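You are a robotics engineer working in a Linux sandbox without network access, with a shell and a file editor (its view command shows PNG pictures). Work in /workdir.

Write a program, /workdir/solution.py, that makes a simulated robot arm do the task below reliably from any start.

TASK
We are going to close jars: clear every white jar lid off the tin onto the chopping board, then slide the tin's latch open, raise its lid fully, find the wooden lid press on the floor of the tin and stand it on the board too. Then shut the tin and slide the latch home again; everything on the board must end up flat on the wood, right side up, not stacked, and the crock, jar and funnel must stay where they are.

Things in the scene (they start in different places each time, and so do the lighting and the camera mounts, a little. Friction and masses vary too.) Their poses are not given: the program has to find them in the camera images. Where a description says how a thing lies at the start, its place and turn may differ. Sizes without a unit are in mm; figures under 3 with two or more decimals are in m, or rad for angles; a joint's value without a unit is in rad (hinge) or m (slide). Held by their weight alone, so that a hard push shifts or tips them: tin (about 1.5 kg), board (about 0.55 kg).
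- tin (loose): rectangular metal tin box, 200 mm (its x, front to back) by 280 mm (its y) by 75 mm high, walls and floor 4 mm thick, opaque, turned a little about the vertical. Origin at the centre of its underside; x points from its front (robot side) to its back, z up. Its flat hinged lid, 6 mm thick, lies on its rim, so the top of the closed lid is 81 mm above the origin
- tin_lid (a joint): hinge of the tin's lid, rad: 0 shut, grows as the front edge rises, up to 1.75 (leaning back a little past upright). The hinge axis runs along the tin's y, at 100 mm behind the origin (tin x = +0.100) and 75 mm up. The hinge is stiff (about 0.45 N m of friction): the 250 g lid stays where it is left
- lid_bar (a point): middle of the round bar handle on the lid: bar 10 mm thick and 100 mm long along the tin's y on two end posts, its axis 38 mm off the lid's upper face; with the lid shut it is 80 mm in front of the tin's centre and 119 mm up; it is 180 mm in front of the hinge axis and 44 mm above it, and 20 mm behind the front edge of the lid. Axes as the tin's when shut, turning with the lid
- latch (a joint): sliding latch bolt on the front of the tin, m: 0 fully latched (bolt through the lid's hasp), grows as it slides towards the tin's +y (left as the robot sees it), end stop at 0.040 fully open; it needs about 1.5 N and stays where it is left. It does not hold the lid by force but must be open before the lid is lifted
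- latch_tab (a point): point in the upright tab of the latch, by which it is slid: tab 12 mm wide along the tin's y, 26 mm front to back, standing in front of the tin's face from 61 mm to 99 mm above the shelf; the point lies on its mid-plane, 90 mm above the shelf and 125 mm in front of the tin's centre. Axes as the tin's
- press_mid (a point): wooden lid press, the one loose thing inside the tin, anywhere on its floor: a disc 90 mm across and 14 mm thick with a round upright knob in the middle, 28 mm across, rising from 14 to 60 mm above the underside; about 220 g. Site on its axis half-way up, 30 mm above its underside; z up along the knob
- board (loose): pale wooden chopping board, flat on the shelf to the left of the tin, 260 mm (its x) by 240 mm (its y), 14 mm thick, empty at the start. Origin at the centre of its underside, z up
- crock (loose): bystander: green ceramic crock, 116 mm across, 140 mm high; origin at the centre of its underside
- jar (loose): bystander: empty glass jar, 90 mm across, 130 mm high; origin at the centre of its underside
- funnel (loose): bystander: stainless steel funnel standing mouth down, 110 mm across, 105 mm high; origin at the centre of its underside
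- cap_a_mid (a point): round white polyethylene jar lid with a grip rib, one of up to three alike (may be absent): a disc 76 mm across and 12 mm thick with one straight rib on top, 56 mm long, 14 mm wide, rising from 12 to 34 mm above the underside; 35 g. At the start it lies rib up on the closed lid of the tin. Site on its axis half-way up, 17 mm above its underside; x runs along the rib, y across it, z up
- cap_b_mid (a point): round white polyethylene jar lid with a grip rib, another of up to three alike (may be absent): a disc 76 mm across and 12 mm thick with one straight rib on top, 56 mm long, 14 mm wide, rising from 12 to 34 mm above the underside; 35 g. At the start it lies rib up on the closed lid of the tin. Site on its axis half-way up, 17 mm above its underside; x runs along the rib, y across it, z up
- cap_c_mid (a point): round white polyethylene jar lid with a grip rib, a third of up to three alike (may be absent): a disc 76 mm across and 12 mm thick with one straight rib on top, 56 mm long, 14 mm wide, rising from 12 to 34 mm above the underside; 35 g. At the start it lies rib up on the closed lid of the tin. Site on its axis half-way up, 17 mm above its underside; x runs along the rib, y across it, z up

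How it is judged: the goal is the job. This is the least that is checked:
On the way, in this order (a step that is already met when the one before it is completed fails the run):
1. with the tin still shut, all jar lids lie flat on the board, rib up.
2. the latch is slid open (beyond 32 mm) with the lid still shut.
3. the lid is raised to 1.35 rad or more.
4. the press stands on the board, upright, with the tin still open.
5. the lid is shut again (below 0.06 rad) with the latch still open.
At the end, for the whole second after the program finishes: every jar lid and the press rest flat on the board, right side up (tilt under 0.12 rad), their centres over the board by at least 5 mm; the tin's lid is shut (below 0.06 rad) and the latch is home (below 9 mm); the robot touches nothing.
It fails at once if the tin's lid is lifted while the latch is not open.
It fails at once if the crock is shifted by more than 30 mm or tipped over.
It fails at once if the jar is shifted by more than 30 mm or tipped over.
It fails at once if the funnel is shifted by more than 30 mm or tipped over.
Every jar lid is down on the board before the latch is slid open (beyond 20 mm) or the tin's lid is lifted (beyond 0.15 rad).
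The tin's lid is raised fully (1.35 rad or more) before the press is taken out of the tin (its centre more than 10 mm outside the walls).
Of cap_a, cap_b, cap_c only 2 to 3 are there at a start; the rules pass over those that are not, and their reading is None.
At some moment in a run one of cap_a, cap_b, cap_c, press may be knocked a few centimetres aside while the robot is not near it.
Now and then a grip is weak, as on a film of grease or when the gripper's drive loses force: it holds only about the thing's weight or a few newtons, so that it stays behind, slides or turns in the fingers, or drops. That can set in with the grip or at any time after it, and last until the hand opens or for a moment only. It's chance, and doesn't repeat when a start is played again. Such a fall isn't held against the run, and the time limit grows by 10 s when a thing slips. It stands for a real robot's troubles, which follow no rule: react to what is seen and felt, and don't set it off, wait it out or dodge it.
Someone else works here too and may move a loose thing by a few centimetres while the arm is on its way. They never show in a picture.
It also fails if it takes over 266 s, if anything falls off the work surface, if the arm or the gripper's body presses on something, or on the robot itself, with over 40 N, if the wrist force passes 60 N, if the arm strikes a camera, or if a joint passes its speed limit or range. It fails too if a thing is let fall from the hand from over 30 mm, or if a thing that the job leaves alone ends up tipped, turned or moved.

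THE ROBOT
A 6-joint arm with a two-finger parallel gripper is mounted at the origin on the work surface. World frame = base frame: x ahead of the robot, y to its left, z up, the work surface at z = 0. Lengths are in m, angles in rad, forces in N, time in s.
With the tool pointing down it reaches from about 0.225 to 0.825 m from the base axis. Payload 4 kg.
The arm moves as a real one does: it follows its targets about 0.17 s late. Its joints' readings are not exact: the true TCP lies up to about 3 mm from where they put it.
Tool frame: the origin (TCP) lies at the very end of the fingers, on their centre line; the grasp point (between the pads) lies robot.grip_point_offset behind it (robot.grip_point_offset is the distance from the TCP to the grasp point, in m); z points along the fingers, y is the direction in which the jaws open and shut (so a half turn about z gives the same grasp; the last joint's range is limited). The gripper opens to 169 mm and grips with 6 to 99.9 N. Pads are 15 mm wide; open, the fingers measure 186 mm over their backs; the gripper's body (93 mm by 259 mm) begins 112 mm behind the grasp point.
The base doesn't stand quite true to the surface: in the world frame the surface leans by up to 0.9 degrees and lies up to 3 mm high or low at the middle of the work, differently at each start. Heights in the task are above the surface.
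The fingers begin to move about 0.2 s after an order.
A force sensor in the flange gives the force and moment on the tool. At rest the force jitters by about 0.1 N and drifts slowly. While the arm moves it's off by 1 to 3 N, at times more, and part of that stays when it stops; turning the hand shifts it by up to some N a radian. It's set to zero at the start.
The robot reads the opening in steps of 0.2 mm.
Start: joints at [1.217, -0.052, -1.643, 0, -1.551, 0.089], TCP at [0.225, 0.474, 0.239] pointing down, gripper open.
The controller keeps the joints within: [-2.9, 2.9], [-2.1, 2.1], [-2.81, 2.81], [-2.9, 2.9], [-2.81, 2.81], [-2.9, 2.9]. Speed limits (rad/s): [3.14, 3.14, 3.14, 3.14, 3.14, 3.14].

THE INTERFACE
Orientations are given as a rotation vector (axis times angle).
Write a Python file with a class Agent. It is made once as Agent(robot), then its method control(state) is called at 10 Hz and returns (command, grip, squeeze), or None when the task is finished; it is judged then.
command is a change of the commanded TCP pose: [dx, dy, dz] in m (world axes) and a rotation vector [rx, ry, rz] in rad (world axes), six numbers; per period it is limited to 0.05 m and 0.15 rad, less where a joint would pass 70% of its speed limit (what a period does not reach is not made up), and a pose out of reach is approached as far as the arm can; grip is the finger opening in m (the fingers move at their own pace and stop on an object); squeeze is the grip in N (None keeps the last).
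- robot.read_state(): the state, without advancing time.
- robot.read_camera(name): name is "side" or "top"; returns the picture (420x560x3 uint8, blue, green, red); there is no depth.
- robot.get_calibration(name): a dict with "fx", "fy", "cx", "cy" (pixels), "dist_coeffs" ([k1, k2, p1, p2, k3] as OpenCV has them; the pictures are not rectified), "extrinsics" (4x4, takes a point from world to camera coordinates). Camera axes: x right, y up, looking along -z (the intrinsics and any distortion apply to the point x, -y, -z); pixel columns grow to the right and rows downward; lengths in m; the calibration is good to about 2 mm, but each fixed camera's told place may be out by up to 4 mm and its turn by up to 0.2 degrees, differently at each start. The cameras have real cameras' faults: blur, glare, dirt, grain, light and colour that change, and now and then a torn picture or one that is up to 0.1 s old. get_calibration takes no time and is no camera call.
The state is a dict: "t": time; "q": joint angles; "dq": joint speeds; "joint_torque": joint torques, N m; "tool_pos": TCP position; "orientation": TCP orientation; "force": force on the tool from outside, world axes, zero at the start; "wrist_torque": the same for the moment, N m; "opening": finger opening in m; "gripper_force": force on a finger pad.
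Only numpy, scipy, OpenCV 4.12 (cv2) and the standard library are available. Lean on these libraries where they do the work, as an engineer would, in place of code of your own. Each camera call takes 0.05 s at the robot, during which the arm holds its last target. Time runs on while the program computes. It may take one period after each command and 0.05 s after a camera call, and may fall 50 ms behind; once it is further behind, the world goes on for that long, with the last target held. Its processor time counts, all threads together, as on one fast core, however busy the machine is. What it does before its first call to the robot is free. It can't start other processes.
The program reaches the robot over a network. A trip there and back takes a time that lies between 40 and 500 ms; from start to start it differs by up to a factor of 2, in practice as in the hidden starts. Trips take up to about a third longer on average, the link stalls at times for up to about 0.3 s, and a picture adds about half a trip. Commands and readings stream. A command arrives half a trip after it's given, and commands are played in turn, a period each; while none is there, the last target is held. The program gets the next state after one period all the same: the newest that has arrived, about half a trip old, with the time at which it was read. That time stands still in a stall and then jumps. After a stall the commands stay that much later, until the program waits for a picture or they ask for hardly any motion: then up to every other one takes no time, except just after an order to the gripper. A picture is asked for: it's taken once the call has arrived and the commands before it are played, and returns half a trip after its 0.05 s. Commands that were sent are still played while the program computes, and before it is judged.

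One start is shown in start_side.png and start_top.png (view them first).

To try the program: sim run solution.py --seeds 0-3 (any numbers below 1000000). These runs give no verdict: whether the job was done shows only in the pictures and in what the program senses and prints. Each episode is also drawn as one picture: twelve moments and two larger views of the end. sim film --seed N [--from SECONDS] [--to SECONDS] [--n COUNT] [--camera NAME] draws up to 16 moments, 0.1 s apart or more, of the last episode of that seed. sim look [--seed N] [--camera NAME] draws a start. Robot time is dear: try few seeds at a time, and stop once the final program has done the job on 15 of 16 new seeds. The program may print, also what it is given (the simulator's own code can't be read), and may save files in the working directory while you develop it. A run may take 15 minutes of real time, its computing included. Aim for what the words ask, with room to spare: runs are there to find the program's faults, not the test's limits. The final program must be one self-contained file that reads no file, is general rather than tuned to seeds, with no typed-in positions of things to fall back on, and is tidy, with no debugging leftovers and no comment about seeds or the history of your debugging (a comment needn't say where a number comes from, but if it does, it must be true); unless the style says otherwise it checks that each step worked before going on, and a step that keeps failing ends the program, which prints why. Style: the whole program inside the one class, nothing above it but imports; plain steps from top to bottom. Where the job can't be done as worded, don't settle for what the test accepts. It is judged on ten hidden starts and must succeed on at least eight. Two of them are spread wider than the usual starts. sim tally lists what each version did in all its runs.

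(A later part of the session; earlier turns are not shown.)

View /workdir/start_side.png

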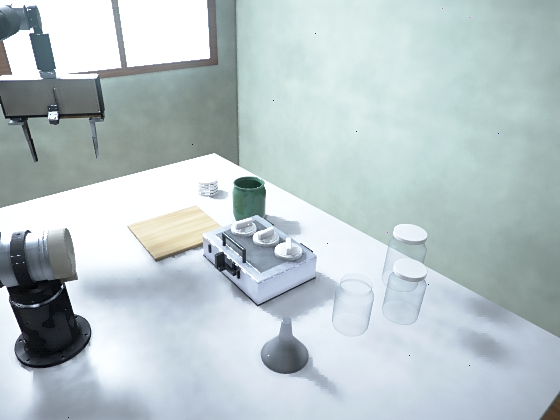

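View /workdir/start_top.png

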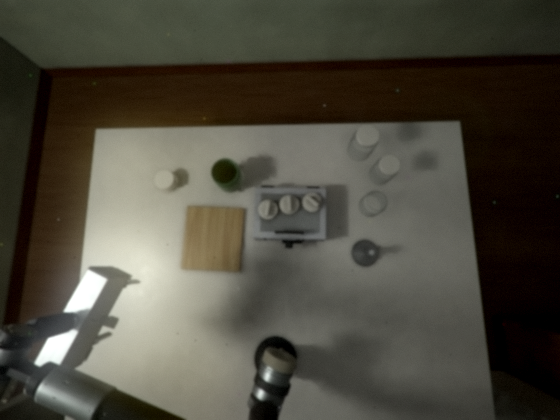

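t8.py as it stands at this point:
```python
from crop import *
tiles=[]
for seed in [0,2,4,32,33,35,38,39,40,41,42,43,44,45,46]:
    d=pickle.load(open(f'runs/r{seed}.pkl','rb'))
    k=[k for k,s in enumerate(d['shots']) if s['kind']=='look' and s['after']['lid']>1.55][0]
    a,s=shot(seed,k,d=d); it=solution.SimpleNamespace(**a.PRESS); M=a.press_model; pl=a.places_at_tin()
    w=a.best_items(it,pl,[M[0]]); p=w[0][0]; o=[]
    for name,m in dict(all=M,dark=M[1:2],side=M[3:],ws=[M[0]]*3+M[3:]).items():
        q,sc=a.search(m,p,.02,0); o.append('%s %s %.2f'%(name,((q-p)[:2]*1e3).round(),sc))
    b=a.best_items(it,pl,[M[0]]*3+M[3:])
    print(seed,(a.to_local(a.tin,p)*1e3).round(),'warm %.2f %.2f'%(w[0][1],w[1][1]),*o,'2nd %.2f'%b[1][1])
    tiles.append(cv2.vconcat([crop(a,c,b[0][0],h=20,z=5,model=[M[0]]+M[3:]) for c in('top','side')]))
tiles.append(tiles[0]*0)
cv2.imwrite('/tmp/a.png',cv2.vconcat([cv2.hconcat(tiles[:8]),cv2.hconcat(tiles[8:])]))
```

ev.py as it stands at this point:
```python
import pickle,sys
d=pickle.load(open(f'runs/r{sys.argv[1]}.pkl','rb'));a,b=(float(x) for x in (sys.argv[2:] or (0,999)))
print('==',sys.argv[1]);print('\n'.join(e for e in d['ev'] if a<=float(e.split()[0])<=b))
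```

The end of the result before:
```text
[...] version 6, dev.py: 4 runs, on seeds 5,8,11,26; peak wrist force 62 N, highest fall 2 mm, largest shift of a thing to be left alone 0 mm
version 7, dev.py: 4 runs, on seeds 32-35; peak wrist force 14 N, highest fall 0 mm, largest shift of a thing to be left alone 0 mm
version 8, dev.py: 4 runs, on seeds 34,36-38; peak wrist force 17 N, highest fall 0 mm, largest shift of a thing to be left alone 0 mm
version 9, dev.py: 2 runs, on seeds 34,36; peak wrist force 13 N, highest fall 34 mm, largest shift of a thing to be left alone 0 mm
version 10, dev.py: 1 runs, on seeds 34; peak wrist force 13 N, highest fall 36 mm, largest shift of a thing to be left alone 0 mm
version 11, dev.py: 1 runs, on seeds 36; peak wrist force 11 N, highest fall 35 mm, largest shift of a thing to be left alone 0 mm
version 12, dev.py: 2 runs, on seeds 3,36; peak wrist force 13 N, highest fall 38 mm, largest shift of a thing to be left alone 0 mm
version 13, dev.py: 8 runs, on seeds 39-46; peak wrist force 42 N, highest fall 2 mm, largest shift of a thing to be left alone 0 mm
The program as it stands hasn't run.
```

```bash
cd /workdir && cat crop.py; python3 t8.py; python3 ev.py 43 100 200; python3 ev.py 45; python3 ev.py 46
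```

```text
from viz import *
def crop(a,c,p,h=20,z=7,model=None):
    im=np.median(a.robot.f[c],0); cal=a.robot.cal[c]; p=p.copy()
    if c=='side':
        pl,sh=np.array(a.side_shifts).swapaxes(0,1); p[:2]+=sh[np.linalg.norm(pl-p[:2],axis=1).argmin()]
    o=proj(cal,np.r_[p[:2],p[3]+.02]).astype(int)-h; im=im[o[1]:o[1]+2*h,o[0]:o[0]+2*h]; im=np.clip(im/np.percentile(im,99)*255,0,255).astype(np.uint8)
    im=cv2.resize(im,None,fx=z,fy=z,interpolation=cv2.INTER_CUBIC)
    for part in model or []:
        if part.camera==c:
            for u in ((proj(cal,a.to_world(p,part.ends.reshape(-1,3)))-o+.5)*z-.5): cv2.circle(im,tuple(u.astype(int)),1,(255,0,0),-1)
    return im
if __name__=='__main__':
    cols=[]
    for seed in(0,2,3,4):
        a,s=shot(seed,-1); it=a.items[-1]; p=it.pose
        if seed==4: p[:2]=.396,.139
        print(np.array([a.match([q],p[None])[0] for q in a.press_model]).round(2))
        a2,_=shot(seed,-7); 
        cols.append(cv2.vconcat([crop(a,c,p,model=a.press_model) for c in('top','side')]+[crop(a2,c,a2.items[-1].pose,model=a.press_model) for c in('side',)]))
    a,s=shot(1,6); p=np.array([ 0.501,0.464,0.038,0.012,-0.008,-0.327])
    cols.append(cv2.vconcat([crop(a,c,p,model=a.cap_model) for c in('top','side','side')]))
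    cv2.imwrite('/tmp/a.png',cv2.hconcat(cols))
0 [ 2. 73.] warm 0.35 0.10 all [ 4. -3.] 0.50 dark [-4. -1.] 0.38 side [ 5. -3.] 0.68 ws [ 4. -3.] 0.55 2nd 0.30
2 [-47.  61.] warm 0.77 0.10 all [-6. -8.] 0.40 dark [8. 2.] 0.59 side [3. 1.] 0.37 ws [3. 1.] 0.51 2nd 0.17
4 [32. 11.] warm 0.76 0.18 all [ -1. -10.] 0.57 dark [ -4. -17.] 0.58 side [ -1. -10.] 0.56 ws [ 0. -8.] 0.61 2nd 0.27
32 [-9.  6.] warm 0.80 0.11 all [ 1. -1.] 0.68 dark [-1. -2.] 0.82 side [2. 1.] 0.66 ws [2. 1.] 0.71 2nd 0.27
33 [-31.   3.] warm 0.80 0.15 all [ 3. -4.] 0.58 dark [ 0. -3.] 0.74 side [ 3. -4.] 0.52 ws [ 3. -4.] 0.61 2nd 0.19
35 [29. 70.] warm 0.79 0.14 all [-3. -6.] 0.58 dark [-16.   3.] 0.52 side [-3. -7.] 0.61 ws [-3. -5.] 0.66 2nd 0.21
38 [-4. -2.] warm 0.81 0.15 all [-3. -5.] 0.59 dark [-7. -7.] 0.58 side [ 0. -3.] 0.64 ws [ 0. -2.] 0.70 2nd 0.17
39 [43. 33.] warm 0.67 0.06 all [-3. -6.] 0.58 dark [-2. -7.] 0.55 side [-4. -6.] 0.60 ws [-3. -6.] 0.61 2nd 0.22
40 [ 7. 40.] warm 0.75 0.08 all [ 2. -4.] 0.62 dark [-1. -9.] 0.67 side [ 3. -3.] 0.61 ws [ 2. -3.] 0.66 2nd 0.27
41 [-14.  22.] warm 0.70 0.06 all [-3. -6.] 0.54 dark [-0. -3.] 0.79 side [-3. -6.] 0.51 ws [-3. -6.] 0.56 2nd 0.23
42 [-32.  -5.] warm 0.80 0.05 all [ 0. -4.] 0.59 dark [-4. -3.] 0.72 side [ 1. -3.] 0.55 ws [ 1. -3.] 0.64 2nd 0.17
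43 [-7. -6.] warm 0.79 0.14 all [ 1. -3.] 0.64 dark [ 0. -3.] 0.78 side [ 1. -3.] 0.60 ws [ 1. -3.] 0.67 2nd 0.23
44 [32. 80.] warm 0.69 0.13 all [ -5. -12.] 0.47 dark [-6. 22.] 0.47 side [-12. -21.] 0.56 ws [-3. -8.] 0.54 2nd 0.22
45 [-14.  30.] warm 0.77 0.13 all [ 5. -3.] 0.59 dark [-6.  7.] 0.54 side [ 5. -3.] 0.62 ws [ 5. -3.] 0.66 2nd 0.16
46 [ 2. 35.] warm 0.53 0.21 all [-6. -5.] 0.47 dark [-4.  8.] 0.55 side [-8. -9.] 0.56 ws [-5. -5.] 0.52 2nd 0.23
== 43
102.2   leg tin [2. 0. 0.] F [-3.8  1.5  5. ]
106.8   bias [-0.9 -0.1  0. ] shift [7.  0.5]
111.5 look 13 tin (607 -172 5 0) board (517 181 -2 0) lid 1.75 latch 42 c(503 225 -1 14) c(570 130 -9 14) c(580 231 13 14)
119.7   grip 27.3 35.0N 
123.8 DISTURBED 15
128.1 look 16 tin (607 -171 5 0) board (517 181 -2 0) lid 1.75 latch 40 c(503 225 -1 14) c(570 131 -4 14) c(580 231 10 14) p(602 -182 0 4)
132.8   touch look from goal [ 0.2 -0.6 15.4] op 27.3
138.1 look 18 tin (607 -171 5 0) board (517 182 -2 0) lid 1.75 latch 40 c(502 225 0 14) c(570 130 -4 14) c(580 231 13 14) p(451 129 0 14)
147.3   grip 8.9 6.0N 
154.2   bias [-0.9 -0.1  0. ] shift [7.  0.5]
158.8 look 20 tin (511 -176 4 0) board (517 180 -2 0) lid 0.94 latch 41 c(502 225 0 14) c(569 130 -9 14) c(580 231 11 14) p(451 129 0 14)
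167.3   grip 9.3 6.0N 
173.6   touch lid from goal [ 4.8  0.1 21.6] op 8.9
175.5   bias [-0.9 -0.1  0. ] shift [7.  0.5]
180.3 look 22 tin (511 -175 4 0) board (517 181 -2 0) lid 0.00 latch 40 c(502 225 0 14) c(569 131 -6 14) c(580 231 14 14) p(451 129 0 14)
191.0   touch latch from goal [-1.1 10.3 -0.3] op 44.0
196.4 look 24 tin (511 -176 4 0) board (517 181 -2 0) lid 0.00 latch -0 c(502 225 0 14) c(569 131 -3 14) c(580 231 10 14) p(451 129 0 14)
== 45
2.1 survey 0 tin (578 -153 4 0) board (500 200 1 0) lid 0.00 latch -1 c(614 -148 -74 81) c(619 -235 -74 81) c(585 -68 0 81)
10.1   grip 13.8 19.9N 
17.3   touch put from goal [ 2.3 -0.1 12.4] op 13.8
23.0 look 3 tin (577 -153 4 0) board (500 201 1 0) lid 0.01 latch -1 c(614 -147 -74 81) c(618 -235 -75 81) c(556 252 0 14)
29.7   grip 13.8 20.0N 
38.2   touch put from goal [-0.5 -0.3  7.4] op 14.0
43.5 look 6 tin (577 -153 4 0) board (500 200 1 0) lid 0.00 latch -1 c(443 240 -3 14) c(618 -234 -74 81) c(538 200 1 14)
50.4   grip 14.0 4.2N 
54.3 DISTURBED 8
58.4 look 9 tin (577 -153 4 0) board (500 200 1 0) lid 0.00 latch -0 c(443 240 -4 14) c(618 -234 -74 81) c(538 200 1 14)
62.2   touch look from goal [-0.4  0.2 24.7] op 13.8
67.3 look 11 tin (577 -153 4 0) board (500 200 1 0) lid 0.00 latch -1 c(443 240 -1 14) c(475 130 -2 14) c(538 200 1 14)
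79.0   touch latch from goal [-0.1 -5.7 -0.5] op 44.0
84.5 look 13 tin (577 -152 4 0) board (500 200 1 0) lid 0.01 latch 38 c(443 240 -1 14) c(475 130 -2 14) c(538 200 -1 14)
93.0   touch lid from goal [-18.7  -0.7  -2.8] op 40.0
94.7   grip 9.5 6.0N 
99.2   leg tin [ -0.   1. -10.] F [-3.9  1.4 -3. ]
100.5   leg tin [1. 0. 0.] F [-3.1  0.7 -6.4]
103.6   leg tin [1. 1. 0.] F [-3.7  1.9  7.9]
107.4   bias [-6.8 -0.5  0. ] shift [-7.5 10.5]
111.9 look 15 tin (578 -150 3 0) board (500 200 1 0) lid 1.72 latch 38 c(443 240 -3 14) c(475 130 -2 14) c(538 200 1 14)
119.9   grip 27.3 35.0N 
124.0 DISTURBED 17
127.9 look 18 tin (575 -152 4 0) board (500 200 1 0) lid 1.74 latch 39 c(443 240 -4 14) c(475 130 -2 14) c(538 200 1 14) p(568 -124 0 4)
131.4   touch look from goal [ 0.2 -0.6 24.7] op 27.3
136.7 look 20 tin (575 -152 4 0) board (500 200 1 0) lid 1.74 latch 39 c(443 240 -4 14)? c(475 130 -1 14) c(538 201 -1 14) p(412 163 0 14)
144.7   grip 27.5 34.8N 
150.4   touch put from goal [-0.7 -0.3 15.8] op 27.5
155.5 look 22 tin (575 -152 4 0) board (500 200 1 0) lid 1.74 latch 39 c(441 240 1 14) c(478 126 7 14) c(538 200 1 14) p(420 165 0 14)
162.4   touch pick from goal [-1.6 -0.7  0.4] op 75.9
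163.5   grip 27.5 34.7N 
168.6   touch put from goal [-1.1 -0.7 18.3] op 27.5
173.9 look 24 tin (575 -152 4 0) board (500 200 1 0) lid 1.74 latch 39 c(445 241 0 14) c(480 126 11 14) c(538 200 2 14) p(421 162 0 14)
180.8   touch pick from goal [-1.2 -0.4  0.3] op 75.9
181.9   grip 27.3 35.0N 
184.8 DISTURBED 25
188.7 look 26 tin (575 -152 4 0) board (500 200 1 0) lid 1.74 latch 39 c(444 241 -3 14) c(480 124 16 14) c(538 200 3 14) p(421 162 0 14)
192.5   touch look from goal [-0.3 -0.8 19.3] op 27.3
197.7 look 28 tin (575 -152 4 0) board (500 200 1 0) lid 1.74 latch 39 c(446 242 0 14) c(481 123 15 14) c(538 200 3 14) p(422 162 0 14)
204.8   touch pick from goal [-0.9 -0.5 -0.1] op 75.9
205.7   grip 27.3 35.0N 
208.8 DISTURBED 29
212.7 look 30 tin (575 -152 4 0) board (500 200 1 0) lid 1.74 latch 39 c(444 242 -2 14) c(481 124 15 14) c(538 200 3 14) p(422 162 0 14)
216.6   touch look from goal [-0.1 -0.8 18.6] op 27.3
221.7 look 32 tin (575 -152 4 0) board (500 200 1 0) lid 1.74 latch 39 c(446 242 3 14) c(481 123 15 14) c(538 200 3 14) p(422 161 0 14)
228.7   touch pick from goal [-0.9 -0.6 -0.2] op 75.9
229.8   grip 27.3 34.9N 
232.5 DISTURBED 33
236.4 look 34 tin (575 -152 4 0) board (500 200 1 0) lid 1.74 latch 40 c(445 244 -1 14) c(480 124 16 14) c(538 200 3 14) p(422 161 0 14)
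240.3   touch look from goal [-0.4 -0.7 19.6] op 27.3
245.6 look 36 tin (575 -152 4 0) board (500 200 1 0) lid 1.74 latch 39 c(447 243 -1 14) c(481 123 15 14) c(538 200 3 14) p(421 160 0 14)
253.5   grip 27.5 34.8N 
256.3 DISTURBED 37
260.3 look 38 tin (575 -152 4 0) board (500 200 1 0) lid 1.74 latch 39 c(446 243 -1 14) c(481 124 16 14) c(538 200 3 14) p(421 160 0 14)
264.9   touch look from goal [-0.1 -0.6 15.6] op 27.3
270.4 look 40 tin (575 -152 4 0) board (500 200 1 0) lid 1.74 latch 39 c(447 243 1 14) c(481 123 15 14) c(538 200 3 14) p(421 160 0 14)
== 46
2.0 survey 0 tin (570 20 1 0) board (499 360 3 0) lid 0.00 latch -0 c(552 12 -56 81) c(612 -66 -28 81) c(588 110 39 81)
10.2   grip 14.0 4.8N 
10.8   LOST put
16.1 look 2 tin (571 20 1 0) board (499 360 3 0) lid 0.00 latch -0 c(554 12 -59 81) c(612 -64 -35 81) c(589 107 24 81)
22.4   grip 13.8 20.0N 
30.4   touch put from goal [-0.1 -0.6  8.1] op 13.8
36.9 look 5 tin (571 20 1 0) board (499 361 3 0) lid 0.00 latch 1 c(555 13 -61 81) c(612 -65 -28 81) c(556 412 6 14)
43.2   grip 13.8 19.9N 
51.8   touch put from goal [-0.4 -0.1  7.5] op 13.8
57.8 look 8 tin (571 20 1 0) board (499 361 3 0) lid 0.00 latch -0 c(486 393 1 14) c(613 -64 -30 81) c(561 413 7 14)
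64.5   grip 14.0 19.7N 
73.0   touch put from goal [-0.5 -0.9  7.4] op 14.0
79.1 look 11 tin (571 20 2 0) board (499 361 3 0) lid 0.00 latch -0 c(487 394 4 14) c(556 310 6 14) c(561 409 9 14)
90.5   touch latch from goal [-0.5 -5.1 -0.7] op 44.0
95.7 look 13 tin (571 20 1 0) board (499 361 3 0) lid 0.00 latch 39 c(487 394 4 14) c(556 311 7 14) c(561 414 6 14)
104.7   touch lid from goal [-16.9  -0.4  -2.8] op 40.0
106.4   grip 9.8 6.0N 
110.9   leg tin [-5. -3. 10.] F [-2.6  0.7 -5.4]
112.5   leg tin [ 5. -1.  0.] F [-3.  -0.2 -3.1]
115.1   leg tin [ 4.  2. 10.] F [-3.2 -2.4  5.2]
119.2   bias [-5.1 -0.1  0. ] shift [-2. 10.]
123.6 look 15 tin (575 18 3 0) board (499 361 3 0) lid 1.73 latch 40 c(486 393 0 14) c(556 310 6 14) c(561 413 5 14)
128.9   touch pick from goal [-7.9 -0.5 27.4] op 53.9
128.9 PICK FAILED
133.9 look 17 tin (576 18 3 0) board (499 361 3 0) lid 1.73 latch 40 c(486 393 6 14) c(556 310 6 14) c(560 409 4 14) p(568 46 0 4)
139.1   touch pick from goal [-7.7 -0.3 27.5] op 53.9
139.1 PICK FAILED
144.2 look 19 tin (575 18 3 0) board (499 361 3 0) lid 1.73 latch 40 c(486 394 7 14) c(556 310 6 14) c(562 414 6 14) p(568 46 0 4)
149.5   touch pick from goal [-6.9 -0.3 27.1] op 53.9
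149.5 PICK FAILED
154.5 look 21 tin (575 18 3 0) board (499 361 3 0) lid 1.73 latch 41 c(487 393 4 14) c(556 310 6 14) c(561 413 7 14) p(568 45 0 4)
159.8   touch pick from goal [-7.  -0.2 27.1] op 53.9
159.8 PICK FAILED
164.9 look 23 tin (575 18 3 0) board (499 361 3 0) lid 1.73 latch 40 c(487 393 4 14) c(556 310 6 14) c(561 413 7 14) p(578 56 0 4)
172.4   grip 27.8 11.0N 
173.1   LOST put
178.7 look 25 tin (575 18 3 0) board (499 361 3 0) lid 1.73 latch 40 c(487 393 5 14) c(556 310 6 14) c(561 409 9 14) p(570 38 0 4)
184.4   touch pick from goal [-7.  -0.3 27.1] op 53.9
184.4 PICK FAILED
189.3 look 27 tin (575 18 3 0) board (499 361 3 0) lid 1.73 latch 41 c(487 393 5 14) c(555 310 4 14) c(561 409 9 14) p(571 42 0 4)
196.8   grip 27.3 35.0N 
200.9 DISTURBED 29
205.3 look 30 tin (575 18 3 0) board (499 361 3 0) lid 1.73 latch 40 c(486 394 7 14) c(556 310 5 14) c(561 413 8 14) p(571 42 0 4)
210.9   touch look from goal [-0.1 -1.7  9.8] op 27.3
217.2 look 32 tin (575 18 3 0) board (500 358 3 0) lid 1.73 latch 40 c(486 394 1 14) c(555 310 3 14) c(562 414 6 14) p(445 291 0 14)
226.3   grip 9.8 6.0N 
236.4   touch lid from goal [ 3.2 -0.6 15.4] op 8.9
238.3   bias [-5.1 -0.1  0. ] shift [-2. 10.]
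243.4 look 34 tin (572 18 2 0) board (500 358 3 0) lid 0.00 latch 38 c(486 394 8 14) c(556 310 4 14) c(562 414 8 14) p(439 276 0 14)
249.9   touch latch from goal [-2.4 53.4 -1.5] op 44.0
254.9 look 36 tin (572 18 2 0) board (499 359 3 0) lid 0.00 latch 34 c(486 394 6 14) c(556 310 4 14) c(562 414 6 14) p(439 277 0 14)
261.6   touch latch from goal [-2.4 49.7 -1.2] op 44.0
266.9 look 38 tin (572 18 2 0) board (499 359 3 0) lid 0.00 latch 29 c(486 394 1 14) c(556 310 4 14) c(561 414 7 14) p(439 276 0 14)
276.5   touch latch from goal [-1.1 14.4 -0.4] op 44.0
282.1 look 40 tin (573 18 3 0) board (499 359 3 0) lid 0.00 latch -1 c(486 394 1 14) c(556 310 4 14) c(561 413 8 14) p(439 276 0 14)
```

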